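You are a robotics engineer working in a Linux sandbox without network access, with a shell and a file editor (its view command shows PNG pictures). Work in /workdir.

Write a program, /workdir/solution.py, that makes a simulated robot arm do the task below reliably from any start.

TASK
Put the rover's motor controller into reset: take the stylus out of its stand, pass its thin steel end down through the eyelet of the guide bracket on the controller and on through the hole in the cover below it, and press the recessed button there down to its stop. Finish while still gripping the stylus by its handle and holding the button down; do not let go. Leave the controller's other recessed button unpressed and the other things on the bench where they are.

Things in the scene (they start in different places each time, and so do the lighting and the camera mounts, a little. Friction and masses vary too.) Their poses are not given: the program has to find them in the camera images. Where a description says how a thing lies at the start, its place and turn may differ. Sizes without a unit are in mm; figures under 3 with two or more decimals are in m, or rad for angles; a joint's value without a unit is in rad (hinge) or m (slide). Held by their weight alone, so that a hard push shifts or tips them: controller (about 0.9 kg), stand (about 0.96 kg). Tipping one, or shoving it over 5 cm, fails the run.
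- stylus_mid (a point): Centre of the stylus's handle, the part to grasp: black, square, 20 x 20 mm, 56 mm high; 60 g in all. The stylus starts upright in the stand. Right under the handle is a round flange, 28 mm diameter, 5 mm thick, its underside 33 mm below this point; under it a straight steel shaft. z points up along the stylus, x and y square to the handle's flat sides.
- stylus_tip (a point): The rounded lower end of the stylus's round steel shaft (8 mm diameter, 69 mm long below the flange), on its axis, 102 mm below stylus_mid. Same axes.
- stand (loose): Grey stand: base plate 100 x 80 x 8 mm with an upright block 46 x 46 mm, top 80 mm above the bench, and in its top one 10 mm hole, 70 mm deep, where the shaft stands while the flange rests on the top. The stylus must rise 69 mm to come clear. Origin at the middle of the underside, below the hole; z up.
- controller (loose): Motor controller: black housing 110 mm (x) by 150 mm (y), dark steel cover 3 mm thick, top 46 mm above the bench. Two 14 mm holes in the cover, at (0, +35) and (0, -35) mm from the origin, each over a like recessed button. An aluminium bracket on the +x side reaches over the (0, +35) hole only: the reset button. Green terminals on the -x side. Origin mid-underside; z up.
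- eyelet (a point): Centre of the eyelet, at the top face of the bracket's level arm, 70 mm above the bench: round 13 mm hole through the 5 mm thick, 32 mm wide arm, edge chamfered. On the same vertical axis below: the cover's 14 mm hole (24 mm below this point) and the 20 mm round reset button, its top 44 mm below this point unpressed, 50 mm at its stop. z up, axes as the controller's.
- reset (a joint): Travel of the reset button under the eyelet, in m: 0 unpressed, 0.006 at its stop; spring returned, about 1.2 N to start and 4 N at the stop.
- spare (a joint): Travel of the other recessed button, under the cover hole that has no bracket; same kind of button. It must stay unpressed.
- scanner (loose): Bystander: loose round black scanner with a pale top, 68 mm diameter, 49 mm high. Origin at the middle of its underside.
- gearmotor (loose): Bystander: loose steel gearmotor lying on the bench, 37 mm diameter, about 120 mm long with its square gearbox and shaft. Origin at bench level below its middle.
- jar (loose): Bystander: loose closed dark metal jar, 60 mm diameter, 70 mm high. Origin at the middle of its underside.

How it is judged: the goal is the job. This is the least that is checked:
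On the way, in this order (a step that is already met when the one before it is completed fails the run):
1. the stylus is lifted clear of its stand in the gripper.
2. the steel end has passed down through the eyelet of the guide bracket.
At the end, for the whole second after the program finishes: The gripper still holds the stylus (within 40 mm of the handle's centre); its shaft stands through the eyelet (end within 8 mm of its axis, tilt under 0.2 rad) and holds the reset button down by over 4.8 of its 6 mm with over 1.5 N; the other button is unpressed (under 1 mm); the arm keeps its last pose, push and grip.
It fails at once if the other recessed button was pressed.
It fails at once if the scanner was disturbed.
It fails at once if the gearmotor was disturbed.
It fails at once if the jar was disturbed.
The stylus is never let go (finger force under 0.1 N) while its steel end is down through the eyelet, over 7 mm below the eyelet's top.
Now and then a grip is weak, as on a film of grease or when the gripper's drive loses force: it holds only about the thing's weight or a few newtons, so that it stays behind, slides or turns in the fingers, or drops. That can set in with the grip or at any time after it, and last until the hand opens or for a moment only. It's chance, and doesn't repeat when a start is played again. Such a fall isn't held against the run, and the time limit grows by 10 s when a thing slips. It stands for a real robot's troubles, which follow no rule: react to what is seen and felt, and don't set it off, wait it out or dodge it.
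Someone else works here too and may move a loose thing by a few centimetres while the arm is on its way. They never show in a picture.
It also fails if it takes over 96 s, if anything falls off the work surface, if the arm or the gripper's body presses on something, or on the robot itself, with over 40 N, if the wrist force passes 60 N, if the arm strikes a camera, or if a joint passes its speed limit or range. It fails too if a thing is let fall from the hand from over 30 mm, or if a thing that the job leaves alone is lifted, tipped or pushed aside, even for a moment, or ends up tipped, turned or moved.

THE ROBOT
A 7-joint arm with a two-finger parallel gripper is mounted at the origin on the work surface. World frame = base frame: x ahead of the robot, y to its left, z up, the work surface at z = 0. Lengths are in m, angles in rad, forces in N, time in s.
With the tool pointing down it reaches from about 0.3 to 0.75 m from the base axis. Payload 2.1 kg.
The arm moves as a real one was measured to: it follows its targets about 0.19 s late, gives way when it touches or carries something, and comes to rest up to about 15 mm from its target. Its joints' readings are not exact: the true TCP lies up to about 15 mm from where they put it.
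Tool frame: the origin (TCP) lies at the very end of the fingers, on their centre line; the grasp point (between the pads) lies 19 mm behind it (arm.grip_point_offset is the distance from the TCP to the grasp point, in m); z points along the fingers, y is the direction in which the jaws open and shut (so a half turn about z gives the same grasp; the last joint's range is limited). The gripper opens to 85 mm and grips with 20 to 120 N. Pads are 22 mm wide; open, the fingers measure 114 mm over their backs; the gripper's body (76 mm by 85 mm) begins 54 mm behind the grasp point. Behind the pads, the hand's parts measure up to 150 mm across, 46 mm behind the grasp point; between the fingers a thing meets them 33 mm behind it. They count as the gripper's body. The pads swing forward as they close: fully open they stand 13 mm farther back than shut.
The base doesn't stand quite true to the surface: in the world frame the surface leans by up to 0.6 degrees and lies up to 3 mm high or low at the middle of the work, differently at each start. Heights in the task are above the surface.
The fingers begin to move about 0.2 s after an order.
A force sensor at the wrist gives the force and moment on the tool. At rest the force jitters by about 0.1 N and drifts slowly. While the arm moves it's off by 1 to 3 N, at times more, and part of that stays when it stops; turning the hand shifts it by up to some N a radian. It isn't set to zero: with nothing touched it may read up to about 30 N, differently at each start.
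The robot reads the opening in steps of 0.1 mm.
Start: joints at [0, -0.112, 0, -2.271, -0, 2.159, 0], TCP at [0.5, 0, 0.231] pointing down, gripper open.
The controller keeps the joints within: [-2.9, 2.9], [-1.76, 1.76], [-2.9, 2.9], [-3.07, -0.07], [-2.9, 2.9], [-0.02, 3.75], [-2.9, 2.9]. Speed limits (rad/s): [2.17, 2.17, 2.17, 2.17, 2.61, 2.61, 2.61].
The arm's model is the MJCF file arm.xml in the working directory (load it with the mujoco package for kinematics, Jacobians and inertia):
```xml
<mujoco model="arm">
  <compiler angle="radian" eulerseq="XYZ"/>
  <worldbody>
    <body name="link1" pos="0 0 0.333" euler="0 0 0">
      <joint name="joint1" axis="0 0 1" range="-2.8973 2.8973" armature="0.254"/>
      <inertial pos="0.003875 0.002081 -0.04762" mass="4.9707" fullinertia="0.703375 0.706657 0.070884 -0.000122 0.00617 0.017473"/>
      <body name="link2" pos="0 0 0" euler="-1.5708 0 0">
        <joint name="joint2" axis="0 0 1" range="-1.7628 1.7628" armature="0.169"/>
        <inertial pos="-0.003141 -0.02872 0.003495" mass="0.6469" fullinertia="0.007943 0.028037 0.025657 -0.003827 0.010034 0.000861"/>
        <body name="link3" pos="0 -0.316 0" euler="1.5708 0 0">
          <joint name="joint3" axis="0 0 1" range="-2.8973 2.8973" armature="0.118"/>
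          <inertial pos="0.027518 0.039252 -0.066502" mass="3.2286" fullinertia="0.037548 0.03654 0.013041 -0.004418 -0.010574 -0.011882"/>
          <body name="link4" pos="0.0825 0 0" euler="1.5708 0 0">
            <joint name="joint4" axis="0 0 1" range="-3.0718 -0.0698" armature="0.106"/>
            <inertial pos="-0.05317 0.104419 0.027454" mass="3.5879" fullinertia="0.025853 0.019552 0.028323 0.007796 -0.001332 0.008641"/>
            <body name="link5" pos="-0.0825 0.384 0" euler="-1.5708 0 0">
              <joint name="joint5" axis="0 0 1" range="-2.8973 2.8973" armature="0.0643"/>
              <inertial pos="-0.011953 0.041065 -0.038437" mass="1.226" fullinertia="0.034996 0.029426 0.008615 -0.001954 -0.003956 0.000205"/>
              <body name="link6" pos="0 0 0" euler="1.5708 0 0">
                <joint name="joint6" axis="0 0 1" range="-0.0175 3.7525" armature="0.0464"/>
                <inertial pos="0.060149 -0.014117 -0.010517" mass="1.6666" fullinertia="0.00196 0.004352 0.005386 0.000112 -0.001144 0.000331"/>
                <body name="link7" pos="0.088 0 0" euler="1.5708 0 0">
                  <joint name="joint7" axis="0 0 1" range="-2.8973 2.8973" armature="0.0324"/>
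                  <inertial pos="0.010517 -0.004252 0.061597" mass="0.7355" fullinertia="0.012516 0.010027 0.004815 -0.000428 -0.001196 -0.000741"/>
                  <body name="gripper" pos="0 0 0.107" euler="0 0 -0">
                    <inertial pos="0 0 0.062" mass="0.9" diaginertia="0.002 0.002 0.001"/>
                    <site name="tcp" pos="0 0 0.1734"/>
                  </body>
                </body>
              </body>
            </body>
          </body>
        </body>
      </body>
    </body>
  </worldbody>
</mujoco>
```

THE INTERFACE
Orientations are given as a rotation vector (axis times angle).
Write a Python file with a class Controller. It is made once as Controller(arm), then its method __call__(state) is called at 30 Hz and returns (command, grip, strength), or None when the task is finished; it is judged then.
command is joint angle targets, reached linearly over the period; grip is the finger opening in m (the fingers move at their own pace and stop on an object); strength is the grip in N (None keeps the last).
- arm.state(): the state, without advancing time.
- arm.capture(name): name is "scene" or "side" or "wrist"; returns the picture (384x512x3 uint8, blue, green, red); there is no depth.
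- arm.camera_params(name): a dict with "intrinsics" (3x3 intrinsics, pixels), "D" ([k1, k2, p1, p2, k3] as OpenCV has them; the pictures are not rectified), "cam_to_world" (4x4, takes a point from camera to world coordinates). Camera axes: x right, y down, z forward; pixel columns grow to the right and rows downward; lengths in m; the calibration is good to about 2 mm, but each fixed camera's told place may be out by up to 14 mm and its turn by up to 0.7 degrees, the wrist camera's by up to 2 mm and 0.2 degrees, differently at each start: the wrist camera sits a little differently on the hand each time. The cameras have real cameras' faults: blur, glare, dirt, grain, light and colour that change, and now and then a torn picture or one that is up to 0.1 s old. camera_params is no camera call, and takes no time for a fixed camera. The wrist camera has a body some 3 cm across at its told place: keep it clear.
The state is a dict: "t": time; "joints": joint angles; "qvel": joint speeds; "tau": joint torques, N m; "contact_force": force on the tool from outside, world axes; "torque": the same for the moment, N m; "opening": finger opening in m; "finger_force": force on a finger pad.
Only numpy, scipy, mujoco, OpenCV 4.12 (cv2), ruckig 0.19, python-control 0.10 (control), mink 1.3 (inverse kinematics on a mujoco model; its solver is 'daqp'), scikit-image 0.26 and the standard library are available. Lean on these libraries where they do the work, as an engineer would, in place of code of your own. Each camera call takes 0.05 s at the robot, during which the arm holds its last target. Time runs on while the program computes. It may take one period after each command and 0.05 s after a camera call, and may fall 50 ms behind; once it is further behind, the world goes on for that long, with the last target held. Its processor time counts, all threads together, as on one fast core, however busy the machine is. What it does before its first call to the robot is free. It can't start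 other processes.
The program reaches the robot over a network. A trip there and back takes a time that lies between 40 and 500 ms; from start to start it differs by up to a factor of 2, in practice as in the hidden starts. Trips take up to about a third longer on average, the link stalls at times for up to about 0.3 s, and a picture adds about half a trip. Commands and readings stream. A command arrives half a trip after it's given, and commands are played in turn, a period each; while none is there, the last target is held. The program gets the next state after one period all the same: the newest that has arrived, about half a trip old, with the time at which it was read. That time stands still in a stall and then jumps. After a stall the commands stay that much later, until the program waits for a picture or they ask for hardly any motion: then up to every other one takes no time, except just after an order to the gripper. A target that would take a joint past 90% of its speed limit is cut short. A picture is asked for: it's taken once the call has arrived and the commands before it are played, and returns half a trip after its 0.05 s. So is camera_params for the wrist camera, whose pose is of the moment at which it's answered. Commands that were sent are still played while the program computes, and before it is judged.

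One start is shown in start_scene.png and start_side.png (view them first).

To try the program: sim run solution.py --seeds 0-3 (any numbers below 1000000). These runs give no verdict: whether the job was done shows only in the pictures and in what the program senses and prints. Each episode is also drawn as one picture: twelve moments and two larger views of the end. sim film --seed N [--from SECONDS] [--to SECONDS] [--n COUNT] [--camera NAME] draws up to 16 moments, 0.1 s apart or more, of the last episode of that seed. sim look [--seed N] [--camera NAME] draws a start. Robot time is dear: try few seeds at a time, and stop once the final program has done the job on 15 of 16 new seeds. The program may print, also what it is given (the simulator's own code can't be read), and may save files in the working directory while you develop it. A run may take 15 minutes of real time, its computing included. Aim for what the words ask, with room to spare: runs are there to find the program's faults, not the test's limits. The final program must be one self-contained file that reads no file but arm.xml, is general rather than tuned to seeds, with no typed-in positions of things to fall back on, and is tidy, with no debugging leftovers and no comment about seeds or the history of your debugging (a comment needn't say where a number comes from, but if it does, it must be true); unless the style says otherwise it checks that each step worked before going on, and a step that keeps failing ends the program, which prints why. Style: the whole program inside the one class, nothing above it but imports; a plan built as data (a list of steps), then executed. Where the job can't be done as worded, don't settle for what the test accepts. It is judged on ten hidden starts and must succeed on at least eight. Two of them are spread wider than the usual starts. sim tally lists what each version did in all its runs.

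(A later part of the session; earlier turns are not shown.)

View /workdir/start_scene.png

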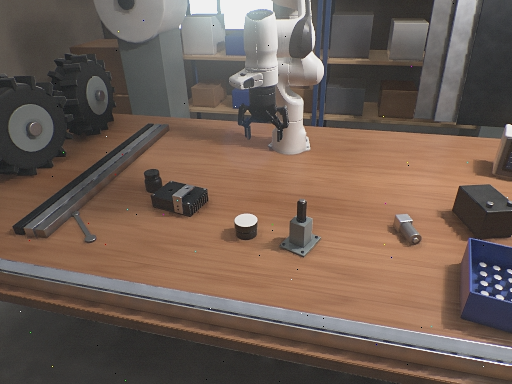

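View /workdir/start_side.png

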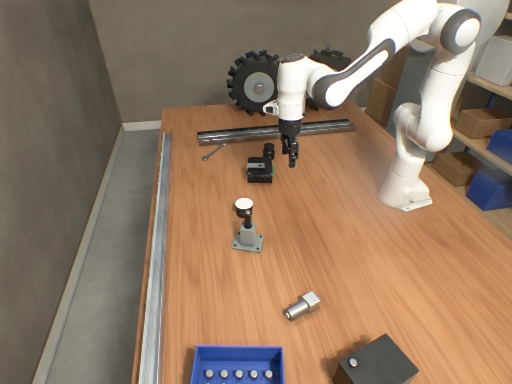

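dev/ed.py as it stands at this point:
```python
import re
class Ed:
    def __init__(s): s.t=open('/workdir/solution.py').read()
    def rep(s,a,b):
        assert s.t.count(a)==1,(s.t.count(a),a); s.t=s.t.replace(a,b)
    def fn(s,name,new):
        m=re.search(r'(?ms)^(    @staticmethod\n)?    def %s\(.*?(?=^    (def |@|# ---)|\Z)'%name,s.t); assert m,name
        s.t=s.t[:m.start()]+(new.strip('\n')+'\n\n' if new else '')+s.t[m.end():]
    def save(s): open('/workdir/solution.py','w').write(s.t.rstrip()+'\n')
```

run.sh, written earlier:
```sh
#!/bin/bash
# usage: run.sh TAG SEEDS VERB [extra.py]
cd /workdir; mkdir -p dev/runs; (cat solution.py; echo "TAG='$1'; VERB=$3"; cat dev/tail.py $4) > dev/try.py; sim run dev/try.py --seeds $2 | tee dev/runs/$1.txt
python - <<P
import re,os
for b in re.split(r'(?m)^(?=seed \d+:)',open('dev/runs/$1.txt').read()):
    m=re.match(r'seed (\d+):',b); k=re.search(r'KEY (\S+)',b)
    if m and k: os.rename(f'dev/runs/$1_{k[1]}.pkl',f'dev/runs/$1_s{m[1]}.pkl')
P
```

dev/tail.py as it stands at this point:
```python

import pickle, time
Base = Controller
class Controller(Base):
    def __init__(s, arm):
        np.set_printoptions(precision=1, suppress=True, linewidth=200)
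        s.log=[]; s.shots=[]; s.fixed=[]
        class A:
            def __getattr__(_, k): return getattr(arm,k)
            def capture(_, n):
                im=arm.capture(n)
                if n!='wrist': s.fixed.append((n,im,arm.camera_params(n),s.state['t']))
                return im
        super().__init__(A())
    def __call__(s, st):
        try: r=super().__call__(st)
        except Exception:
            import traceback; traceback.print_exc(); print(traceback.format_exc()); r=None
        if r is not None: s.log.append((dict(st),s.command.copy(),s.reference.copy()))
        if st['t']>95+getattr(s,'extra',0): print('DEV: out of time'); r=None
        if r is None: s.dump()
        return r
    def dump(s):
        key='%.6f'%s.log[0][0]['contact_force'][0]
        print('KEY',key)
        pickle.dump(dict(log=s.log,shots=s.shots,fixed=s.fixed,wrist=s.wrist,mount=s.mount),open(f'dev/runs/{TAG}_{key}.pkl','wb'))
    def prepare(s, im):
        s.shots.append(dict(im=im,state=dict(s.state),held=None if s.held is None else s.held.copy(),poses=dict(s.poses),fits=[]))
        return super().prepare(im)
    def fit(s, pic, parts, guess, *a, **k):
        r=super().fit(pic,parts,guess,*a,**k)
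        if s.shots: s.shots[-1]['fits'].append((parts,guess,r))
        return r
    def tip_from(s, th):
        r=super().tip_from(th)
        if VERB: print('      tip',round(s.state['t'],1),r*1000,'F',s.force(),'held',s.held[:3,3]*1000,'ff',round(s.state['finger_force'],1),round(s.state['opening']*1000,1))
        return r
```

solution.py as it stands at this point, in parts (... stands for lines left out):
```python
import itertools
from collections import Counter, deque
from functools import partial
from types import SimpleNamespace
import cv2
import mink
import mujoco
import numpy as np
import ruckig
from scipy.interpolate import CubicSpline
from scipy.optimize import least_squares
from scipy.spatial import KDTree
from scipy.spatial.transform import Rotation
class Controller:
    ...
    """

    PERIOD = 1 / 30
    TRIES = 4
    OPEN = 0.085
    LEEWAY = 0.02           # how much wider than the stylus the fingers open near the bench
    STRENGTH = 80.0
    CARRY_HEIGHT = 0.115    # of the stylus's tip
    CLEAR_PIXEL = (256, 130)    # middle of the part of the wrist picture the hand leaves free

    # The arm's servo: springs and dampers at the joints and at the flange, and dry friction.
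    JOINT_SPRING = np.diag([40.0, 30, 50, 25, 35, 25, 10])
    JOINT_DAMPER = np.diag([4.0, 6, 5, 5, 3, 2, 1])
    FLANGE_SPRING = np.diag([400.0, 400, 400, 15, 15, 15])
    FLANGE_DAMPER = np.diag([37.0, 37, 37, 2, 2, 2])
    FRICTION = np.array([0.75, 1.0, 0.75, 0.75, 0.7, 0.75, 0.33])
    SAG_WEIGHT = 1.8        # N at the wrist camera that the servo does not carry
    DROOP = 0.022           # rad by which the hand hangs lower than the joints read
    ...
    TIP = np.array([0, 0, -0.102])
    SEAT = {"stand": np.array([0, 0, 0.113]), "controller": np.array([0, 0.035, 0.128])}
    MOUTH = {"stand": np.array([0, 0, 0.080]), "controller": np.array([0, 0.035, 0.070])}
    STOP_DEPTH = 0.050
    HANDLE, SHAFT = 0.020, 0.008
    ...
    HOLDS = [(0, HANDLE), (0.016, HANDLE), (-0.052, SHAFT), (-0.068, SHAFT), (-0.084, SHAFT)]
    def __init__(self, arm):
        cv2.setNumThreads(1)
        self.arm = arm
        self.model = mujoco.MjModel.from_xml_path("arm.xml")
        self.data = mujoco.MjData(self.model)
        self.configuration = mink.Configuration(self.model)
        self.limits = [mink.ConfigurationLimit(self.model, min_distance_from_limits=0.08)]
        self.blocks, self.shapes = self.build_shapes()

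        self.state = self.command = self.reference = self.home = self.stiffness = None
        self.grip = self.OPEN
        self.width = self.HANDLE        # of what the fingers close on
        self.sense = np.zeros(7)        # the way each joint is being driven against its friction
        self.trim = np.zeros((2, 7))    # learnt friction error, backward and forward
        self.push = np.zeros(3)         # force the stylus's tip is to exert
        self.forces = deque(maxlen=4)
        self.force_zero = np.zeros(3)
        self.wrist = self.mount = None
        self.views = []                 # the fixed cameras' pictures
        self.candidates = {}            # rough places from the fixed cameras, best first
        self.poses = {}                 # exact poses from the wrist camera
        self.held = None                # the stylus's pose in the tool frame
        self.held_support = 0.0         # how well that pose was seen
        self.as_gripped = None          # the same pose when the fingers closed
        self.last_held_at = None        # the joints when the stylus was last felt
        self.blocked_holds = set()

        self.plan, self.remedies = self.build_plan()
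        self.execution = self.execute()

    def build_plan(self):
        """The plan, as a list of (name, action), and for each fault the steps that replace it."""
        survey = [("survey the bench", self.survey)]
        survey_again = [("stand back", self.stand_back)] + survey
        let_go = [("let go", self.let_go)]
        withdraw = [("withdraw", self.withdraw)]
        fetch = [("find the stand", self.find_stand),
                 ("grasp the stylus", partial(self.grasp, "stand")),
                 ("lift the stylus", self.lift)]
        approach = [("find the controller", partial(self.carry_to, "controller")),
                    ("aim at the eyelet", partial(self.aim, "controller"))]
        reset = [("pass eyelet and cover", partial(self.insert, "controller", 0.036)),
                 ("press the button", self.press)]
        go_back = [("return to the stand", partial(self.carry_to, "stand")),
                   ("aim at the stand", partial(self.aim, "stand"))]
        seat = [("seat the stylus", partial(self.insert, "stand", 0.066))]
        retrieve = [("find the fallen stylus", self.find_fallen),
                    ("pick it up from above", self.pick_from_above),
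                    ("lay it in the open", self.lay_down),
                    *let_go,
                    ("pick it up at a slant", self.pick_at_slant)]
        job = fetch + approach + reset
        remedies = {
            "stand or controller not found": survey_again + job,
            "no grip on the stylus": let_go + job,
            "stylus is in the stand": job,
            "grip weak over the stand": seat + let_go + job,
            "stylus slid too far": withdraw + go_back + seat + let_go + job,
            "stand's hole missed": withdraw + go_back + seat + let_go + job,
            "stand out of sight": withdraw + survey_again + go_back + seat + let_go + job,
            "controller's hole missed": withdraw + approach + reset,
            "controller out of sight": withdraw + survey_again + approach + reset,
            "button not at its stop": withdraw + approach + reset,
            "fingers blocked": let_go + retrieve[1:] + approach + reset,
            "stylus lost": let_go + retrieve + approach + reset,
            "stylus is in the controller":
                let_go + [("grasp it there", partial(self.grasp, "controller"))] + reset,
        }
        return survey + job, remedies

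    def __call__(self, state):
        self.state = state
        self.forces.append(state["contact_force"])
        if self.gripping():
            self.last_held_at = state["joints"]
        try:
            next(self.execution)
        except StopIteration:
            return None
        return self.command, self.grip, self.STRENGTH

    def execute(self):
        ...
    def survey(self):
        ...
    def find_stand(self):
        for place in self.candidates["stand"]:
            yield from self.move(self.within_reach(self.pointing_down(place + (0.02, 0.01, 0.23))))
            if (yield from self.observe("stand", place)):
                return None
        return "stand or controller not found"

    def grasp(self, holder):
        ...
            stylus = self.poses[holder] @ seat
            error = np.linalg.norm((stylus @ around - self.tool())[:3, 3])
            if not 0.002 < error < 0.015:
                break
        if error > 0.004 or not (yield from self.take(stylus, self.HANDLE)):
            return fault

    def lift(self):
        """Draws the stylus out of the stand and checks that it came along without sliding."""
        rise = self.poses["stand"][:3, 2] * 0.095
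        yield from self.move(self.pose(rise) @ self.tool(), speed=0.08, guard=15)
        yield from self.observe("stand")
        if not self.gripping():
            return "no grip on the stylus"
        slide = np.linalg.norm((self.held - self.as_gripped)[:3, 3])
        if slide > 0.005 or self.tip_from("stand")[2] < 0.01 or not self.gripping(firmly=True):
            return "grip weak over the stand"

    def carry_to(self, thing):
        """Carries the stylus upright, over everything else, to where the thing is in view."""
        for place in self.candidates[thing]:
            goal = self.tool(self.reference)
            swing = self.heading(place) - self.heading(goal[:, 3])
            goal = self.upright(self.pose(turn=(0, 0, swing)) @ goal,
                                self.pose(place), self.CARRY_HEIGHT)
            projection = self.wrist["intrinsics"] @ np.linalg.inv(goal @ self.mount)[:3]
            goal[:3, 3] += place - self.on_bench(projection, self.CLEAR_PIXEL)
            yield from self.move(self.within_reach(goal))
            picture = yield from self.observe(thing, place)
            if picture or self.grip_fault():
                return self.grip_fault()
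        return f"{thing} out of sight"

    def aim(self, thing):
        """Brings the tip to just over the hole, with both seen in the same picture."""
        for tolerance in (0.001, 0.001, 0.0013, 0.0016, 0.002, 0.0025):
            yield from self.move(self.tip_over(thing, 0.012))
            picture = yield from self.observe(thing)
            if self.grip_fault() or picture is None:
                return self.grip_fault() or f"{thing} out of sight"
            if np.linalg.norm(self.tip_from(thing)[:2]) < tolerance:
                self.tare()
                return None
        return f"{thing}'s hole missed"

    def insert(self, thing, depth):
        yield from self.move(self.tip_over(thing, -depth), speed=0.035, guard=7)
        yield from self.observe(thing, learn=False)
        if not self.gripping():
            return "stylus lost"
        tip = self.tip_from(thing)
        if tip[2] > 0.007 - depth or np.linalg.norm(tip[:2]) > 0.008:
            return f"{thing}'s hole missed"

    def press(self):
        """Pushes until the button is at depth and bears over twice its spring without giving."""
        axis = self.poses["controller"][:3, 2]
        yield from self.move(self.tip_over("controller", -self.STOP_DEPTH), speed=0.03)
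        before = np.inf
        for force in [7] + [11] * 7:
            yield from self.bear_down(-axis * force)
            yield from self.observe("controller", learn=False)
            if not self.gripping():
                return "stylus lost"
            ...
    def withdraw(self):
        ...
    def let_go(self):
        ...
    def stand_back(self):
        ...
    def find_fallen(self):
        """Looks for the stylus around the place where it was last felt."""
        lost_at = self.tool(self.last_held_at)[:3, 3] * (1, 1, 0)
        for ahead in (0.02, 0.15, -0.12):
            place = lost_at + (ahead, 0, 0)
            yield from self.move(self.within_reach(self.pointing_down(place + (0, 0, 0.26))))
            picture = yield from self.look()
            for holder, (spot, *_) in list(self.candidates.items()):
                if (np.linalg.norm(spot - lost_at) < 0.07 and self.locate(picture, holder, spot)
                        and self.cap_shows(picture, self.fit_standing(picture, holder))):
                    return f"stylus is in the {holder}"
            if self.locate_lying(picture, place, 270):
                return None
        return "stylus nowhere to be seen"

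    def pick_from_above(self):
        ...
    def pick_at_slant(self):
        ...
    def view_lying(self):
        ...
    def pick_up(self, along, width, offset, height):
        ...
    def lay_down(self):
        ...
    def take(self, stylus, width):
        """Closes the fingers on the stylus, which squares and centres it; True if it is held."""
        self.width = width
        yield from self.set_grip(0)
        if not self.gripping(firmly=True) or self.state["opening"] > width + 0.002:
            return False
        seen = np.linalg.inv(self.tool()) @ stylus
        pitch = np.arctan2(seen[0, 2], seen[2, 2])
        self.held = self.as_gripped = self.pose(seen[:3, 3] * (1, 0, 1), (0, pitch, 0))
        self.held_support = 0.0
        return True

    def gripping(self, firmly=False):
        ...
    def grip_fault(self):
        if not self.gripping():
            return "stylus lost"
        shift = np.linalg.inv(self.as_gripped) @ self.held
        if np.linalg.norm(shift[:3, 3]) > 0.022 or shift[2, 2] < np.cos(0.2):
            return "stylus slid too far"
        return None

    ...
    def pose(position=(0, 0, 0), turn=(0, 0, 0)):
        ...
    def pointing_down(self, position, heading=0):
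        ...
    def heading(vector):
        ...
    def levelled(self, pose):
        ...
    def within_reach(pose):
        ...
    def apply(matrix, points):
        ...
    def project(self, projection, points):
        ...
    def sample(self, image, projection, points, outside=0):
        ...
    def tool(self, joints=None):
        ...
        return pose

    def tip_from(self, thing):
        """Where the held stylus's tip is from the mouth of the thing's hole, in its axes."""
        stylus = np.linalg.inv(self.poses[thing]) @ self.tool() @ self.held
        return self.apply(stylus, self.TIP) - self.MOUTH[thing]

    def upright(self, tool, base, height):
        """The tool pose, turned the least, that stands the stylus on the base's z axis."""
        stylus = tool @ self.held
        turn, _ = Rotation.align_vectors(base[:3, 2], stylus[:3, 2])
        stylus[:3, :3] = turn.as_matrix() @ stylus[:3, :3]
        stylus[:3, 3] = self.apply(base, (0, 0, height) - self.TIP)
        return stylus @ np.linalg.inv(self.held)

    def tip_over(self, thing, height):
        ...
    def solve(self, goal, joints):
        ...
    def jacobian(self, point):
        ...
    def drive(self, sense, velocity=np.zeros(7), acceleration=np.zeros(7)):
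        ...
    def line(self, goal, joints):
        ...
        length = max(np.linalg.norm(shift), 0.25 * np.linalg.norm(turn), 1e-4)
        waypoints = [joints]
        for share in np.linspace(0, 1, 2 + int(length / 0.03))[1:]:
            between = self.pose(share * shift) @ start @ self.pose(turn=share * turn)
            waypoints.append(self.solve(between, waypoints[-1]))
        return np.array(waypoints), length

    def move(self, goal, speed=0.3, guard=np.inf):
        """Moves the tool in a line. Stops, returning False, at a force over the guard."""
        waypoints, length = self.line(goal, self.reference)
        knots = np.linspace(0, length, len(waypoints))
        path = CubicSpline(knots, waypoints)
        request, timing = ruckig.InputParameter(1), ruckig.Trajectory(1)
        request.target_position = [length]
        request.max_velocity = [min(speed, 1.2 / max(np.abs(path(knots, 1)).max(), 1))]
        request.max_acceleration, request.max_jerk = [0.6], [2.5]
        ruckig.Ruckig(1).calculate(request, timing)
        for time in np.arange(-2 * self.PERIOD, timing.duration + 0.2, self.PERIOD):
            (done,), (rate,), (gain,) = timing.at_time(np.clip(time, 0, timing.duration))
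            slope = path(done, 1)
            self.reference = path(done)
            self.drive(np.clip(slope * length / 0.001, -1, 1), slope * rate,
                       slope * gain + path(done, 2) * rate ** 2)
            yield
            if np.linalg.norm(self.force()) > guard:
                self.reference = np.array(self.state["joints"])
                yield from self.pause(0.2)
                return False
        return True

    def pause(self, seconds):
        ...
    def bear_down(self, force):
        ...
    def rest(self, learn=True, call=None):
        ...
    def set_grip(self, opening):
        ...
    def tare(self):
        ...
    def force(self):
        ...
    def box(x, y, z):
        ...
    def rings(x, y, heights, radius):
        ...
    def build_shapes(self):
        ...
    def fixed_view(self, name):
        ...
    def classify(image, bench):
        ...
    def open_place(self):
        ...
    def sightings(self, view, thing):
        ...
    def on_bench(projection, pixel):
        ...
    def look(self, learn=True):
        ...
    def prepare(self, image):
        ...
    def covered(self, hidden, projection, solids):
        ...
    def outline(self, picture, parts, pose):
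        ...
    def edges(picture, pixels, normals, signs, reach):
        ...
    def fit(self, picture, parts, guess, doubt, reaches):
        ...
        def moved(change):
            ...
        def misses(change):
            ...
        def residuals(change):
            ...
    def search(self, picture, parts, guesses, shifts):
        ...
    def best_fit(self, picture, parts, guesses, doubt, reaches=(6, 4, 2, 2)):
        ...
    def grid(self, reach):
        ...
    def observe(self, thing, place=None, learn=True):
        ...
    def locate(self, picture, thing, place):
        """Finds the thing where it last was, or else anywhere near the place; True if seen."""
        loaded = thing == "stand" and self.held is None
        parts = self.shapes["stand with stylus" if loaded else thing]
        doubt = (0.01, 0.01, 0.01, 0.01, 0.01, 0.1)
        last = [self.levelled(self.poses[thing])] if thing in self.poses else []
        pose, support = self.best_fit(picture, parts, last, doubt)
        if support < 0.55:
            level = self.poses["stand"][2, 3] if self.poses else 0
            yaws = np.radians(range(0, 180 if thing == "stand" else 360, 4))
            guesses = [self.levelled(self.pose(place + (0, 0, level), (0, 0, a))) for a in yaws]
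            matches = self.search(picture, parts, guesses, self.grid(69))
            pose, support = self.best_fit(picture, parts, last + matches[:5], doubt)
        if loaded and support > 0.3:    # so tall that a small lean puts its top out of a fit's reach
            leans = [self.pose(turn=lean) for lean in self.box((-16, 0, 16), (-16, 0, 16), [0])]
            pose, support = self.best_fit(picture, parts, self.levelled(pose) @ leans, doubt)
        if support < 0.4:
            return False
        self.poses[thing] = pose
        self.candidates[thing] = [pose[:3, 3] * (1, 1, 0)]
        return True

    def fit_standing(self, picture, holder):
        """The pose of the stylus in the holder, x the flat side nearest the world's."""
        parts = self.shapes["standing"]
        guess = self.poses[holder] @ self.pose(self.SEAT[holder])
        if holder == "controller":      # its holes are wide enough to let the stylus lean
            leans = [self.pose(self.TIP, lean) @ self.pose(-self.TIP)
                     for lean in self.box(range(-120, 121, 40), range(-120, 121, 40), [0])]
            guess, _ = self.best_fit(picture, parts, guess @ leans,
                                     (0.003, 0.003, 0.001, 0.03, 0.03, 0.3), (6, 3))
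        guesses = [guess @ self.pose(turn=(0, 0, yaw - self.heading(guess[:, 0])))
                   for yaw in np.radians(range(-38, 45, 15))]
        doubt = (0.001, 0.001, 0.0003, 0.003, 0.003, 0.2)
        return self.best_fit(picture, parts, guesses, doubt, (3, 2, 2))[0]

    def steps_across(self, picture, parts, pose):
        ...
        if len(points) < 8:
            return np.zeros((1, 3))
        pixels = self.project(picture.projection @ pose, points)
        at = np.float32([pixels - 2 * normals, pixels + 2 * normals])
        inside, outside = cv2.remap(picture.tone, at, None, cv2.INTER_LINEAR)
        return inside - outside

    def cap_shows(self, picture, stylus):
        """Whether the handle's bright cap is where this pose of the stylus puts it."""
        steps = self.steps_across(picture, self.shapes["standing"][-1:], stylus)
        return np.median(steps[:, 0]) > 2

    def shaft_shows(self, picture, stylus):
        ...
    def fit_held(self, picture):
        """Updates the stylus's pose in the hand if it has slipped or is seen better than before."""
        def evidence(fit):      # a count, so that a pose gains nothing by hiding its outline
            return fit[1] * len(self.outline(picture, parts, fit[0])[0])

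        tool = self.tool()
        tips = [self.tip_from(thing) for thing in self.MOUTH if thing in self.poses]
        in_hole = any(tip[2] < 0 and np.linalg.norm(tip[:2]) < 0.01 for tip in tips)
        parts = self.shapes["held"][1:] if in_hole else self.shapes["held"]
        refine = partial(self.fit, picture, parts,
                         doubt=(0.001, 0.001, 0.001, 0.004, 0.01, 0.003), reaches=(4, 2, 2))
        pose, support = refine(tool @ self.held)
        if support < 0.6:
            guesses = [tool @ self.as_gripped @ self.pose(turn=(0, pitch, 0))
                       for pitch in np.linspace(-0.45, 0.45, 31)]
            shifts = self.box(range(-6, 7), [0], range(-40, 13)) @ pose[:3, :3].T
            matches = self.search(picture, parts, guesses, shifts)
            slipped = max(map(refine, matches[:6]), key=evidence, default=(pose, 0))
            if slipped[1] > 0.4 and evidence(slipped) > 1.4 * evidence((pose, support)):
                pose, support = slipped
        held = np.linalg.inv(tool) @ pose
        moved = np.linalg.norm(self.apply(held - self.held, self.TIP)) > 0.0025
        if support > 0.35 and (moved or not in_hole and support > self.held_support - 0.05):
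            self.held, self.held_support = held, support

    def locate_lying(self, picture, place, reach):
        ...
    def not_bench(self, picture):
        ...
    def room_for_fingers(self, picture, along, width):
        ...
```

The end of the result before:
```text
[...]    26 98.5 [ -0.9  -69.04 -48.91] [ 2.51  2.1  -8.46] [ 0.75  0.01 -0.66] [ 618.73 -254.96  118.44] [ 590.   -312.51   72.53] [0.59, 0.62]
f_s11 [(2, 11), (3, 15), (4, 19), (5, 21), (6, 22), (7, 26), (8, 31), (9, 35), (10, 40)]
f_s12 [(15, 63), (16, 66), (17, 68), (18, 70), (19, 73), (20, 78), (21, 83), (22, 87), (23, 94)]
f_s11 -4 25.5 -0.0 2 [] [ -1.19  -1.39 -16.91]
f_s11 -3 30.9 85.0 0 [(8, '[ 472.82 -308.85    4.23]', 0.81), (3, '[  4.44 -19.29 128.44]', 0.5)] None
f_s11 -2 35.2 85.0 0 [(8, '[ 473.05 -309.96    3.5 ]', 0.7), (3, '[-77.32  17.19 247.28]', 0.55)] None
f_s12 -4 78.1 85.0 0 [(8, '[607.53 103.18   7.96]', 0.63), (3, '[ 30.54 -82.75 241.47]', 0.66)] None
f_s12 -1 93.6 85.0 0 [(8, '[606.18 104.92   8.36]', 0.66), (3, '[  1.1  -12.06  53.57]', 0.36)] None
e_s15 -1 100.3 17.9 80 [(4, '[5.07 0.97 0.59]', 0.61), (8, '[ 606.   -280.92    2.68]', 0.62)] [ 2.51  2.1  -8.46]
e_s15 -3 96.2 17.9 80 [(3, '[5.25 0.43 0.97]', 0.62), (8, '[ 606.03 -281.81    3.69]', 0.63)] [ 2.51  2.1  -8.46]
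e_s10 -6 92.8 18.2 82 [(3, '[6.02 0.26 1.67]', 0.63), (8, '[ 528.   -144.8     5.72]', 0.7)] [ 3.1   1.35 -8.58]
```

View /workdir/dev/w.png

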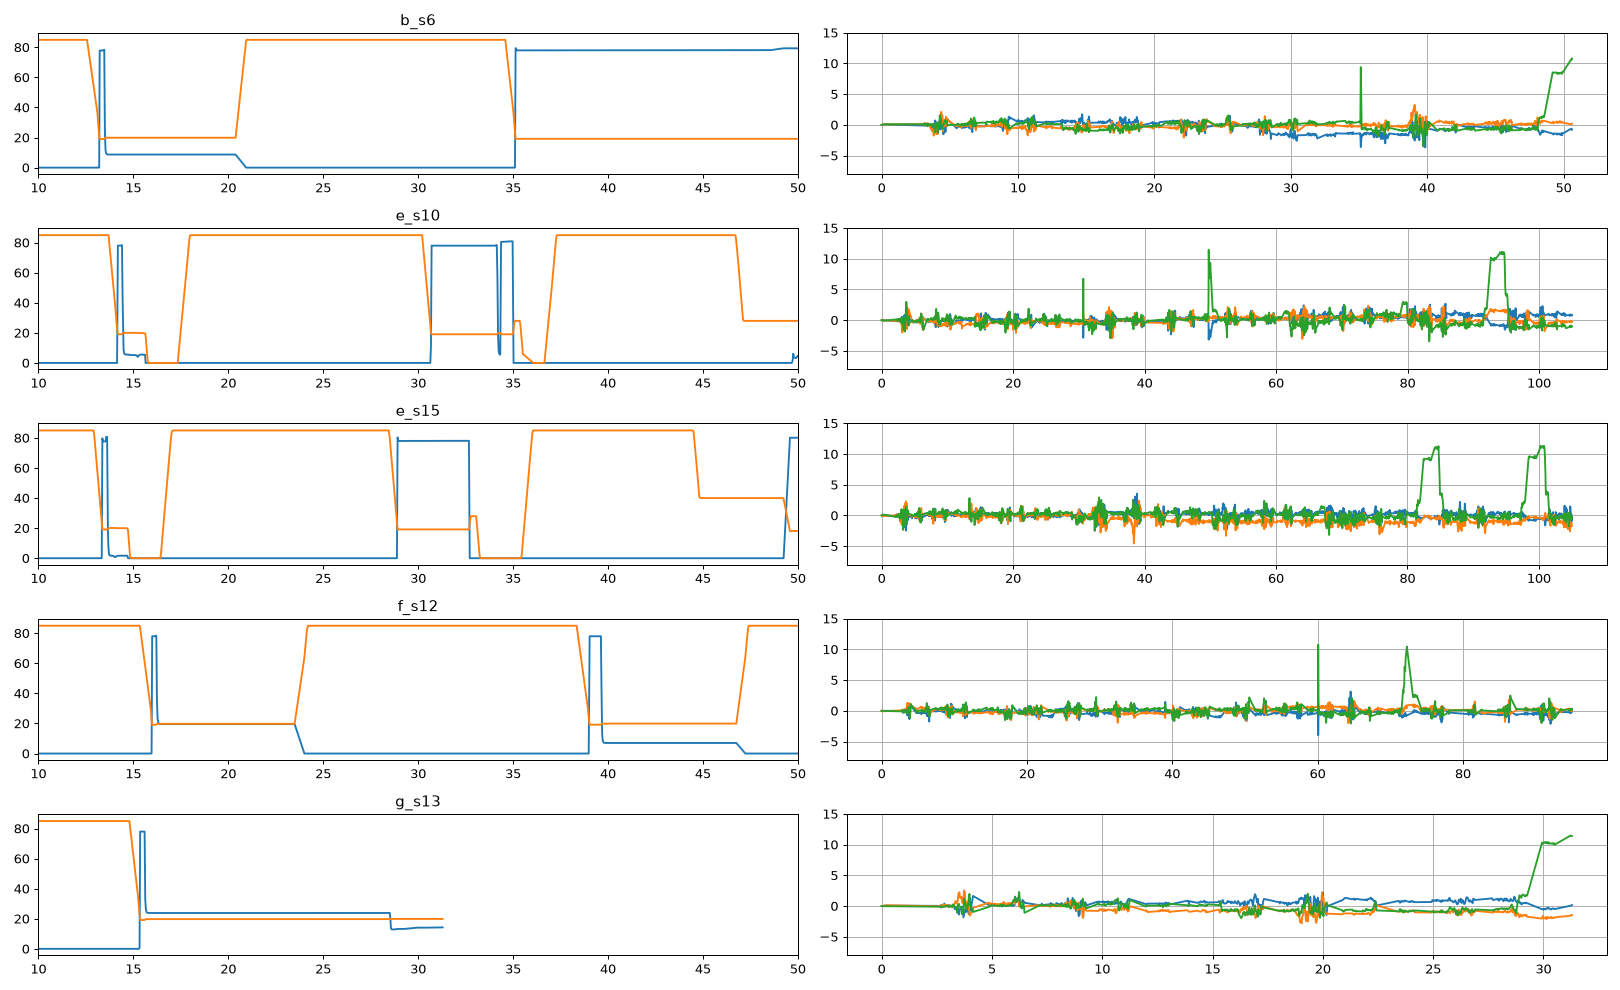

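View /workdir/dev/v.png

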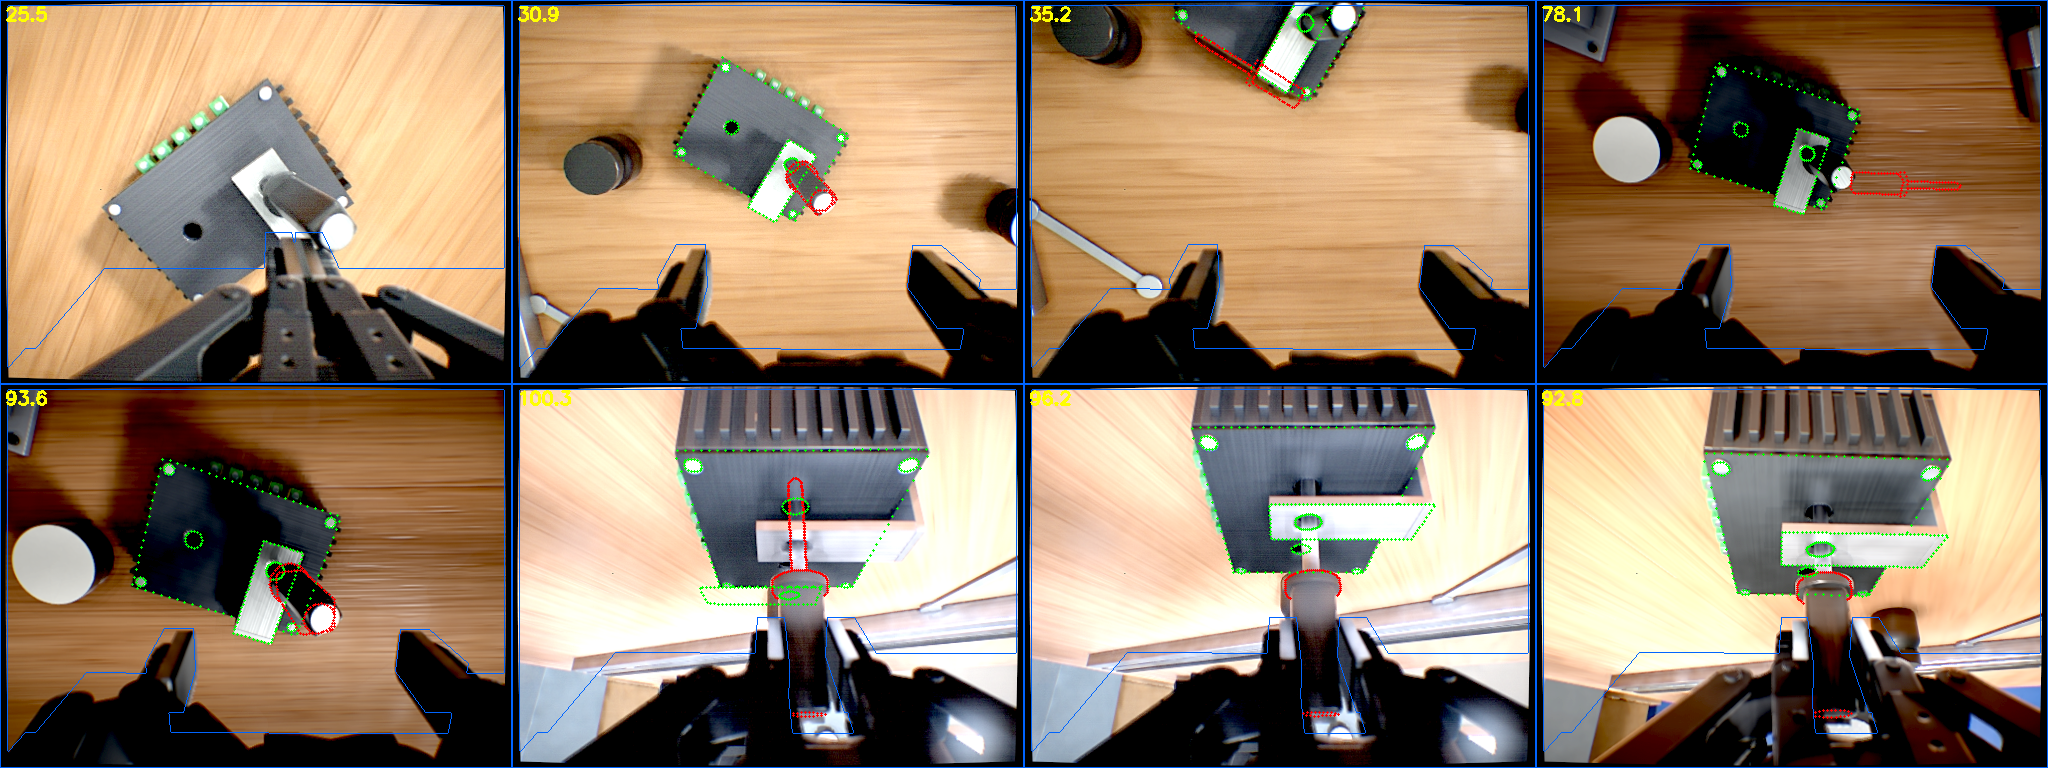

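```bash
cd /workdir/dev; python - <<'E'
from ed import Ed
e=Ed()
e.fn('build_plan','''
    def build_plan(self):
        """The plan, as a list of (name, action), and for each fault the steps that replace it."""
        survey = [("survey the bench", self.survey)]
        reach = [("find the stand", self.find_stand),
                 ("line up with the handle", partial(self.line_up, "stand"))]
        draw = [("grasp the stylus", partial(self.grasp, "stand")),
                ("lift the stylus", self.lift)]
        approach = [("find the controller", partial(self.carry_to, "controller")),
                    ("aim at the eyelet", partial(self.aim, "controller"))]
        reset = [("pass eyelet and cover", partial(self.insert, "controller", 0.036)),
                 ("press the button", self.press)]
        use = approach + reset
        job = reach + draw + use

        survey_again = [("stand back", self.stand_back)] + survey
        release = [("open the fingers", self.release)]
        let_go = release + [("back away", self.back_away)]
        withdraw = [("withdraw", self.withdraw)]
        seat = [("seat the stylus", partial(self.insert, "stand", 0.067))]
        start_over = [("return to the stand", partial(self.carry_to, "stand")),
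                      ("aim at the stand", partial(self.aim, "stand"))] + seat + let_go + job
        retrieve = [("pick it up from above", self.pick_from_above),
                    ("lay it in the open", self.lay_down),
                    *let_go,
                    ("pick it up at a slant", self.pick_at_slant)]
        retake = [("line up with the handle", partial(self.line_up, "controller")),
                  ("grasp the stylus", partial(self.grasp, "controller"))]
        remedies = {
            "stand or controller not found": survey_again + job,
            "stylus left in the stand": let_go + job,
            "stylus stayed behind": release + draw + use,
            "grip weak over the stand": seat + release + draw + use,
            "stylus slid too far": withdraw + start_over,
            "stand's hole missed": withdraw + start_over,
            "stand out of sight": withdraw + survey_again + start_over,
            "controller's hole missed": withdraw + use,
            "controller out of sight": withdraw + survey_again + use,
            "button not at its stop": withdraw + use,
            "stylus lost": let_go + [("find the stylus", self.find_fallen)] + retrieve + use,
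            "fingers blocked": let_go + retrieve + use,
            "stylus left in the controller": let_go + retake + reset,
        }
        return survey + job, remedies
''')
e.fn('grasp','''
    def line_up(self, holder):
        """Measures the standing stylus and brings the hand over it, square to its handle."""
        middle = self.apply(self.poses[holder], self.SEAT[holder])
        yield from self.move(self.pointing_down(middle + (0, 0, 0.05)))
        picture = yield from self.observe(holder)
        if picture is None:
            return f"stylus left in the {holder}"
        stylus = self.fit_standing(picture, holder)
        if self.last_held_at is not None and not self.cap_shows(picture, stylus):
            return "stylus lost"
        self.seat = np.linalg.inv(self.poses[holder]) @ stylus
        yield from self.move(self.around(stylus @ self.pose((0, 0, 0.055))))
        yield from self.rest()

    def grasp(self, holder):
        """Comes down around the handle, corrects by what it sees there, and grips."""
        fault = f"stylus left in the {holder}"
        stylus = self.poses[holder] @ self.seat
        self.tare()
        for _ in range(3):
            if not (yield from self.move(self.around(stylus), speed=0.06, guard=8)):
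                return fault
            if not (yield from self.observe(holder)):
                return fault
            stylus = self.poses[holder] @ self.seat
            error = np.linalg.norm((self.around(stylus) - self.tool())[:3, 3])
            if not 0.002 < error < 0.015:
                break
        if error > 0.004 or not (yield from self.take(stylus, self.HANDLE)):
            return fault
''')
e.fn('lift','''
    def lift(self):
        """Draws the stylus out of the stand and checks that it came along without sliding."""
        rise = self.pose(self.poses["stand"][:3, 2] * 0.095)
        if self.firm():
            yield from self.move(rise @ self.tool(), speed=0.08, guard=15, only_while=self.firm)
        yield from self.observe("stand", learn=False)
        if not self.gripping():
            return "stylus stayed behind"
        slide = np.linalg.norm((self.held - self.as_gripped)[:3, 3])
        if slide > 0.008 or self.tip_from("stand")[2] < 0.01 or not self.firm():
            return "grip weak over the stand"
''')
e.fn('let_go','''
    def release(self):
        """Opens the fingers, only a little if they are down among other things."""
        self.held, self.push = None, np.zeros(3)
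        low = self.tool()[2, 3] < self.CLUTTER_HEIGHT
        yield from self.set_grip(self.width + self.LEEWAY if low else self.OPEN)
        if self.state["opening"] < self.width + self.LEEWAY / 2:
            return "fingers do not open"

    def back_away(self):
        low = self.tool()[2, 3] < self.CLUTTER_HEIGHT
        yield from self.move(self.tool() @ self.pose((0, 0, -0.12 if low else -0.07)))
        self.grip = self.OPEN
''')
e.rep("    CARRY_HEIGHT =","    CLUTTER_HEIGHT = 0.08\n    CARRY_HEIGHT =")
e.rep("(256, 130)    # middle of the part of the wrist picture the hand leaves free","(256, 115)    # amid the part of the wrist picture that the hand leaves free")
e.rep("TRIES = 4","TRIES = 5")
e.rep('f"stylus is in the {holder}"','f"stylus left in the {holder}"')
e.fn('gripping','''
    def gripping(self):
        return self.grip == 0 and self.state["opening"] > 0.6 * self.width

    def firm(self):
        return self.gripping() and self.state["finger_force"] > 0.6 * self.STRENGTH
''')
e.rep("self.gripping(firmly=True) or","self.gripping() or")
e.rep("> 0.022 or shift","> 0.03 or shift")
e.rep('''            self.last_held_at = state["joints"]
''','''            self.last_held_at = state["joints"]
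            self.slackened |= not self.firm()
''')
e.rep('''        self.held_support = 0.0
        return True''','''        self.held_support, self.slackened = 0.0, False
        return True''')
e.rep("        self.last_held_at = None ","        self.slackened = False          # whether the pads' force has dropped since then\n        self.last_held_at = None ")
e.rep("        self.held = None                #","        self.seat = None                # the standing stylus's pose in its holder's frame\n        self.held = None                #")
e.rep('''guard=np.inf):
        """Moves the tool in a line. Stops, returning False, at a force over the guard."""''','''guard=np.inf, only_while=lambda: True):
        """Moves the tool in a line; False if stopped by a force over guard, or by only_while."""''')
e.rep("if np.linalg.norm(self.force()) > guard:","if np.linalg.norm(self.force()) > guard or not only_while():")
e.fn('insert','''
    def insert(self, thing, depth):
        """Lowers the tip down the hole and checks that it got to the depth."""
        if self.tip_from(thing)[2] > -depth or self.tip_from(thing)[:2] @ self.tip_from(thing)[:2] > 9e-6:
            pass
        yield from self.move(self.tip_over(thing, -depth), speed=0.035, guard=7,
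                             only_while=self.gripping)
        yield from self.observe(thing, learn=False)
        if not self.gripping():
            return "stylus stayed behind" if thing == "stand" else "stylus lost"
        tip = self.tip_from(thing)
        if tip[2] > 0.007 - depth or np.linalg.norm(tip[:2]) > 0.008:
            return f"{thing}'s hole missed"
'''.replace('''        if self.tip_from(thing)[2] > -depth or self.tip_from(thing)[:2] @ self.tip_from(thing)[:2] > 9e-6:
            pass
''',''))
e.rep('''< 0.008:
                    return None
                break''','''< 0.008:
                    return self.grip_fault()
                break''')
e.rep('''    def tip_from(''','''    def around(self, stylus):
        """The tool pose that has the pads around the middle of a standing stylus's handle."""
        return stylus @ self.pointing_down((0, 0, 0.002 - self.arm.grip_point_offset))

    def tip_from(''')
e.rep('''        pose, support = self.best_fit(picture, parts, last, doubt)
        if support < 0.55:''','''        pose, support = self.best_fit(picture, parts, last, doubt)
        if support < 0.55 and not self.in_hole(thing):''')
e.rep('''            pose, support = self.best_fit(picture, parts, last + matches[:5], doubt)
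''','''            flipped = [match @ self.pose(turn=(0, 0, np.pi)) for match in matches[:1]]
            pose, support = self.best_fit(picture, parts, last + matches[:5] + flipped, doubt)
''')
e.rep('''        if support < 0.4:
            return False
        self.poses[thing] = pose''','''        if support < 0.38 or thing == "controller" and not self.bracket_shows(picture, pose):
            return False
        self.poses[thing] = pose''')
e.rep('''    def cap_shows(''','''    def bracket_shows(self, picture, controller):
        """Whether the bright bracket, which tells the buttons apart, is where this pose puts it."""
        steps = self.steps_across(picture, self.shapes["controller"][-2:-1], controller)
        return np.median(steps[:, 0]) > 1

    def cap_shows(''')
e.rep('''    def upright(''','''    def in_hole(self, thing):
        if self.held is None or thing not in self.poses:
            return False
        tip = self.tip_from(thing)
        return tip[2] < -0.005 and np.linalg.norm(tip[:2]) < 0.01

    def upright(''')
e.rep('''        tips = [self.tip_from(thing) for thing in self.MOUTH if thing in self.poses]
        in_hole = any(tip[2] < 0 and np.linalg.norm(tip[:2]) < 0.01 for tip in tips)
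''','''        in_hole = any(self.in_hole(thing) for thing in self.MOUTH)
''')
e.rep('''            if slipped[1] > 0.4 and evidence(slipped) > 1.4 * evidence((pose, support)):''','''            margin = 1.3 if self.slackened else 2.2
            if slipped[1] > 0.4 and evidence(slipped) > margin * evidence((pose, support)):''')
e.rep("        if support < 0.6:\n            guesses = [tool","        if support < 0.6 or self.slackened:\n            guesses = [tool")
e.rep('''            leans = [self.pose(self.TIP, lean) @ self.pose(-self.TIP)
                     for lean in self.box(range(-120, 121, 40), range(-120, 121, 40), [0])]
            guess, _ = self.best_fit(picture, parts, guess @ leans,
                                     (0.003, 0.003, 0.001, 0.03, 0.03, 0.3), (6, 3))
''','''            pivot = self.TIP + (0, 0, 0.03)
            leaning = [guess @ self.pose(pivot, lean) @ self.pose(-pivot, (0, 0, yaw))
                       for lean in self.box(range(-300, 301, 60), range(-300, 301, 60), [0])
                       for yaw in (0, np.pi / 4)]
            matches = self.search(picture, parts, leaning, self.grid(9) / 3)
            guess, _ = self.best_fit(picture, parts, [guess] + matches[:8],
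                                     (0.003, 0.003, 0.001, 0.03, 0.03, 0.3), (4, 2))
''')
e.save()
E
cat > weak.py <<'E'

Logged=Controller
class Controller(Logged):
    # carry on with a naturally weak grip instead of re-gripping; end at once if the grip is firm
    def lift(s):
        yield from s.move(s.pose(s.poses["stand"][:3, 2] * 0.095) @ s.tool(), speed=0.08, guard=15)
        yield from s.observe("stand", learn=False)
        if not s.gripping(): return "stylus stayed behind"
        if s.tip_from("stand")[2] < 0.01: return "grip weak over the stand"
E
cat > slide.py <<'E'

Logged=Controller
class Controller(Logged):
    cnt=None
    def carry_to(s,thing):
        if s.cnt is None: s.cnt=-20
        return (yield from super().carry_to(thing))
    def __call__(s,st):
        r=super().__call__(st)
        if s.cnt is not None and r is not None:
            s.cnt+=1
            if 0<s.cnt<3: r=(r[0],.0215,r[2])
        return r
E
sed -i 's/; end at once if the grip is firm//' weak.py
python - <<'E'
t=open('tail.py').read(); a=t.index('    def tip_from')
open('tail.py','w').write(t[:a]+'''    def observe(s, th, *a, **k):
        p=yield from super().observe(th,*a,**k)
        if VERB and s.held is not None and th in s.poses: print('      tip',round(s.state['t'],1),s.tip_from(th)*1000,'F',s.force(),'held',s.held[:3,3]*1000,round(s.held[0,2],2),'q%.2f'%s.held_support,'ff',round(s.state['finger_force'],1),p is not None)
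        return p
''')
E
cd ..; F="grep -v -e survey -e stand:.done -e drawn -e KEY -e printed -e fingers:.done -e away:.done"; dev/run.sh h 14,16,17 1 dev/weak.py | $F; dev/run.sh i 18,19 1 dev/slide.py | $F;  dev/run.sh j 11 1 dev/drop_aim.py | $F
```

```text
seed 14: ran (30.31 s, 2.76 s of it while the program computed)
  peaks (forces smoothed over 0.04 s; joint_speed as a share of its limit): {'wrist_N': 11.15, 'joint_speed': 0.39}
      9.1 s  line up with the handle: done
     14.5 s  grasp the stylus: done
          tip 17.1 [-1.7  3.9 26.8] F [ 0.  -0.  -0.8] held [ -0.4  -0.9 -18.1] 0.01 q0.77 ff 78.0 True
     17.1 s  lift the stylus: done
          tip 20.3 [-42.5   3.4  38.2] F [-0.  -0.3 -0.7] held [ -0.9  -0.8 -18.6] -0.0 q0.81 ff 78.0 True
     20.3 s  find the controller: done
          tip 22.5 [ 0.2 -0.6 13.7] F [ 0.1 -0.2 -0.7] held [ -0.9  -0.9 -18.6] -0.0 q0.80 ff 78.0 True
     22.5 s  aim at the eyelet: done
          tip 25.2 [  0.7  -1.5 -35.9] F [0.1 0.  0.2] held [ -0.9  -0.9 -18.6] -0.0 q0.80 ff 78.0 True
     25.2 s  pass eyelet and cover: done
          tip 27.4 [  0.1  -0.1 -50.7] F [-1.5 -0.7 10.1] held [ -0.9  -0.9 -18.6] -0.0 q0.80 ff 79.4 True
          tip 28.6 [  0.   -0.1 -50.8] F [-0.8 -0.8 11.9] held [ -0.9  -0.9 -18.6] -0.0 q0.80 ff 79.4 True
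     28.6 s  press the button: done
seed 16: ran (29.1 s, 2.8 s of it while the program computed)
  peaks (forces smoothed over 0.04 s; joint_speed as a share of its limit): {'wrist_N': 11.11, 'joint_speed': 0.38}; upsets: ['controller was moved 20 mm at 17.2 s']
      8.6 s  line up with the handle: done
     13.6 s  grasp the stylus: done
          tip 16.0 [-0.   3.1 26.5] F [ 0.1 -0.1 -0.6] held [ -0.7  -0.2 -17.4] -0.0 q0.80 ff 78.0 True
     16.0 s  lift the stylus: done
          tip 18.8 [ 2.1  8.6 35.4] F [ 0.5 -0.  -0.6] held [ -1.1  -0.1 -18.3] -0.0 q0.81 ff 78.1 True
     18.8 s  find the controller: done
          tip 20.7 [ 2.1 -0.5 11.5] F [ 0.7  0.2 -0.3] held [ -1.3  -0.1 -18.6] -0.01 q0.88 ff 78.0 True
          tip 21.9 [ 0.4 -0.5 11.5] F [ 0.6  0.2 -0.5] held [ -1.3  -0.1 -18.6] -0.01 q0.88 ff 78.0 True
     21.9 s  aim at the eyelet: done
          tip 24.4 [  1.    0.1 -35.8] F [-0.   0.1  0. ] held [ -1.3  -0.1 -18.6] -0.01 q0.88 ff 78.0 True
     24.4 s  pass eyelet and cover: done
          tip 26.5 [  1.3  -0.2 -50.4] F [-1.1 -0.2 10. ] held [ -1.3  -0.1 -18.6] -0.01 q0.88 ff 79.6 True
          tip 27.5 [  1.1  -0.3 -50.8] F [-0.6 -0.  11.6] held [ -1.3  -0.1 -18.6] -0.01 q0.88 ff 79.6 True
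     27.5 s  press the button: done
seed 17: ran (33.74 s, 4.18 s of it while the program computed)
  peaks (forces smoothed over 0.04 s; joint_speed as a share of its limit): {'wrist_N': 12.72, 'joint_speed': 0.33}
      9.1 s  line up with the handle: done
     14.3 s  grasp the stylus: done
          tip 16.8 [-3.3 -0.  28.1] F [ 0.2  0.1 -0.6] held [ -0.    0.2 -17.7] -0.0 q0.65 ff 18.3 True
     16.8 s  lift the stylus: done
          tip 20.3 [ 22.5 -44.9  36.1] F [ 0.2 -0.1 -0.9] held [  0.6  -0.5 -16.7] 0.0 q0.60 ff 18.3 True
     20.3 s  find the controller: done
          tip 22.8 [-0.6 -1.8  7.8] F [ 0.3 -0.  -0.5] held [  1.   -0.5 -15.8] 0.01 q0.71 ff 18.4 True
          tip 24.3 [-0.5  0.1 10.8] F [ 0.3 -0.4 -0.8] held [  1.3  -0.6 -15.4] 0.01 q0.77 ff 18.4 True
     24.3 s  aim at the eyelet: done
          tip 27.1 [  0.5  -1.1 -35.2] F [0.3 0.3 0.2] held [  1.3  -0.6 -15.4] 0.01 q0.77 ff 18.4 True
     27.1 s  pass eyelet and cover: done
          tip 29.5 [  1.1   0.1 -58.1] F [0.7 0.7 2.8] held [  5.1  -1.3 -15.7] 0.0 q0.58 ff 18.4 True
          tip 30.8 [  0.6   0.3 -62.9] F [-0.2  0.3 12.2] held [  5.1  -1.3 -15.7] 0.0 q0.58 ff 18.1 True
          tip 32.1 [  0.7   0.4 -63.2] F [-0.5  0.3 12.1] held [  5.1  -1.3 -15.7] 0.0 q0.58 ff 18.1 True
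     32.1 s  press the button: done
3 run
seed 18: ran (29.99 s, 3.73 s of it while the program computed)
  peaks (forces smoothed over 0.04 s; joint_speed as a share of its limit): {'wrist_N': 10.87, 'joint_speed': 0.37}; upsets: ['controller was moved 35 mm at 18.6 s']
      9.1 s  line up with the handle: done
     14.3 s  grasp the stylus: done
          tip 16.7 [-2.4  2.6 27.2] F [-0.   0.1 -1. ] held [ -0.4  -0.4 -17.3] 0.0 q0.66 ff 78.0 True
     16.7 s  lift the stylus: done
          tip 19.8 [-75.1 -30.6   8.6] F [-0.1 -0.8 -0.9] held [-0.3 -0.8  7. ] -0.01 q0.83 ff 81.0 True
     19.8 s  find the controller: done
          tip 22.2 [-0.8  0.4 12.9] F [ 0.  -0.4 -0.9] held [-0.1 -1.   7.6] -0.0 q0.81 ff 81.0 True
     22.2 s  aim at the eyelet: done
          tip 24.9 [  1.8  -0.5 -35.9] F [-0.1 -0.1  0.1] held [-0.1 -1.   7.6] -0.0 q0.81 ff 81.0 True
     24.9 s  pass eyelet and cover: done
          tip 27.1 [  0.9  -0.5 -51.3] F [-0.9 -0.5  9.7] held [-0.1 -1.   7.6] -0.0 q0.81 ff 82.2 True
          tip 28.4 [  0.9  -0.7 -51.5] F [-0.8 -0.2 11.9] held [-0.1 -1.   7.6] -0.0 q0.81 ff 82.3 True
     28.4 s  press the button: done
seed 19: ran (29.88 s, 3.55 s of it while the program computed)
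  peaks (forces smoothed over 0.04 s; joint_speed as a share of its limit): {'wrist_N': 10.42, 'joint_speed': 0.2}
      8.7 s  line up with the handle: done
     14.1 s  grasp the stylus: done
          tip 16.7 [-1.4  2.2 26.8] F [-0.1  0.3 -0.5] held [ -0.5   0.8 -17.1] -0.0 q0.66 ff 78.0 True
     16.7 s  lift the stylus: done
          tip 19.6 [-23.4   9.8  10.5] F [ 0.   0.2 -0.5] held [ 1.6  0.1 10.2] -0.0 q0.76 ff 14.4 True
     19.6 s  find the controller: done
          tip 21.8 [ 0.1 -0.1 11.9] F [-0.1  0.3 -0.8] held [ 1.6  0.1 10.4] 0.0 q0.74 ff 14.4 True
     21.8 s  aim at the eyelet: done
          tip 24.6 [  1.7  -0.1 -35.9] F [0.  0.  0.2] held [ 1.6  0.1 10.4] 0.0 q0.74 ff 14.4 True
     24.6 s  pass eyelet and cover: done
          tip 26.9 [ -1.3  -1.8 -56.2] F [-0.  -0.4  6.2] held [ 1.6  0.1 10.4] 0.0 q0.74 ff 83.2 True
          tip 28.2 [ -1.3  -1.7 -56.8] F [-0.1 -0.5 11.5] held [ 1.6  0.1 10.4] 0.0 q0.74 ff 83.8 True
     28.2 s  press the button: done
2 run
seed 11: ran (50.63 s, 3.51 s of it while the program computed)
  peaks (forces smoothed over 0.04 s; joint_speed as a share of its limit): {'wrist_N': 10.92, 'joint_speed': 0.45}
      9.2 s  line up with the handle: done
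     12.9 s  grasp the stylus: done
          tip 15.5 [ 2.9 -0.6 25.6] F [ 0.   0.3 -0.8] held [ -1.3  -0.9 -17.2] 0.0 q0.77 ff 77.7 True
     15.5 s  lift the stylus: done
          tip 19.0 [ 42.1 -50.4  39.9] F [-0.3  0.9 -0.7] held [ -0.9  -1.3 -16.9] 0.01 q0.74 ff 77.9 True
     19.0 s  find the controller: done
          tip 21.2 [-0.4 -2.7  9. ] F [-0.4  0.8 -0.5] held [ -0.7  -1.3 -16.5] 0.01 q0.72 ff 77.9 True
          tip 22.6 [-0.8  0.4 11.7] F [-0.2  0.6 -0.9] held [ -0.5  -1.4 -16.1] 0.01 q0.75 ff 77.9 True
     22.6 s  aim at the eyelet: done
          tip 25.3 [4.  1.  8.8] F [-0.3 -0.1  0.5] held [ -0.5  -1.4 -16.1] 0.01 q0.75 ff 0.0 False
     25.3 s  pass eyelet and cover: stylus lost
     30.8 s  find the stylus: stylus left in the controller
     38.0 s  line up with the handle: done
     42.7 s  grasp the stylus: done
          tip 45.4 [ -0.6  -2.  -37.6] F [ 0.4 -0.2 -0.9] held [ -0.2  -0.  -16.8] 0.0 q0.00 ff 78.1 True
     45.4 s  pass eyelet and cover: done
          tip 47.6 [  1.2  -0.1 -51.3] F [-1.   0.3  9.9] held [ -0.2  -0.  -16.8] 0.0 q0.00 ff 79.1 True
          tip 48.9 [  1.1  -0.1 -51.3] F [-0.7  0.2 11.3] held [ -0.2  -0.  -16.8] 0.0 q0.00 ff 79.2 True
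     48.9 s  press the button: done
1 run
```

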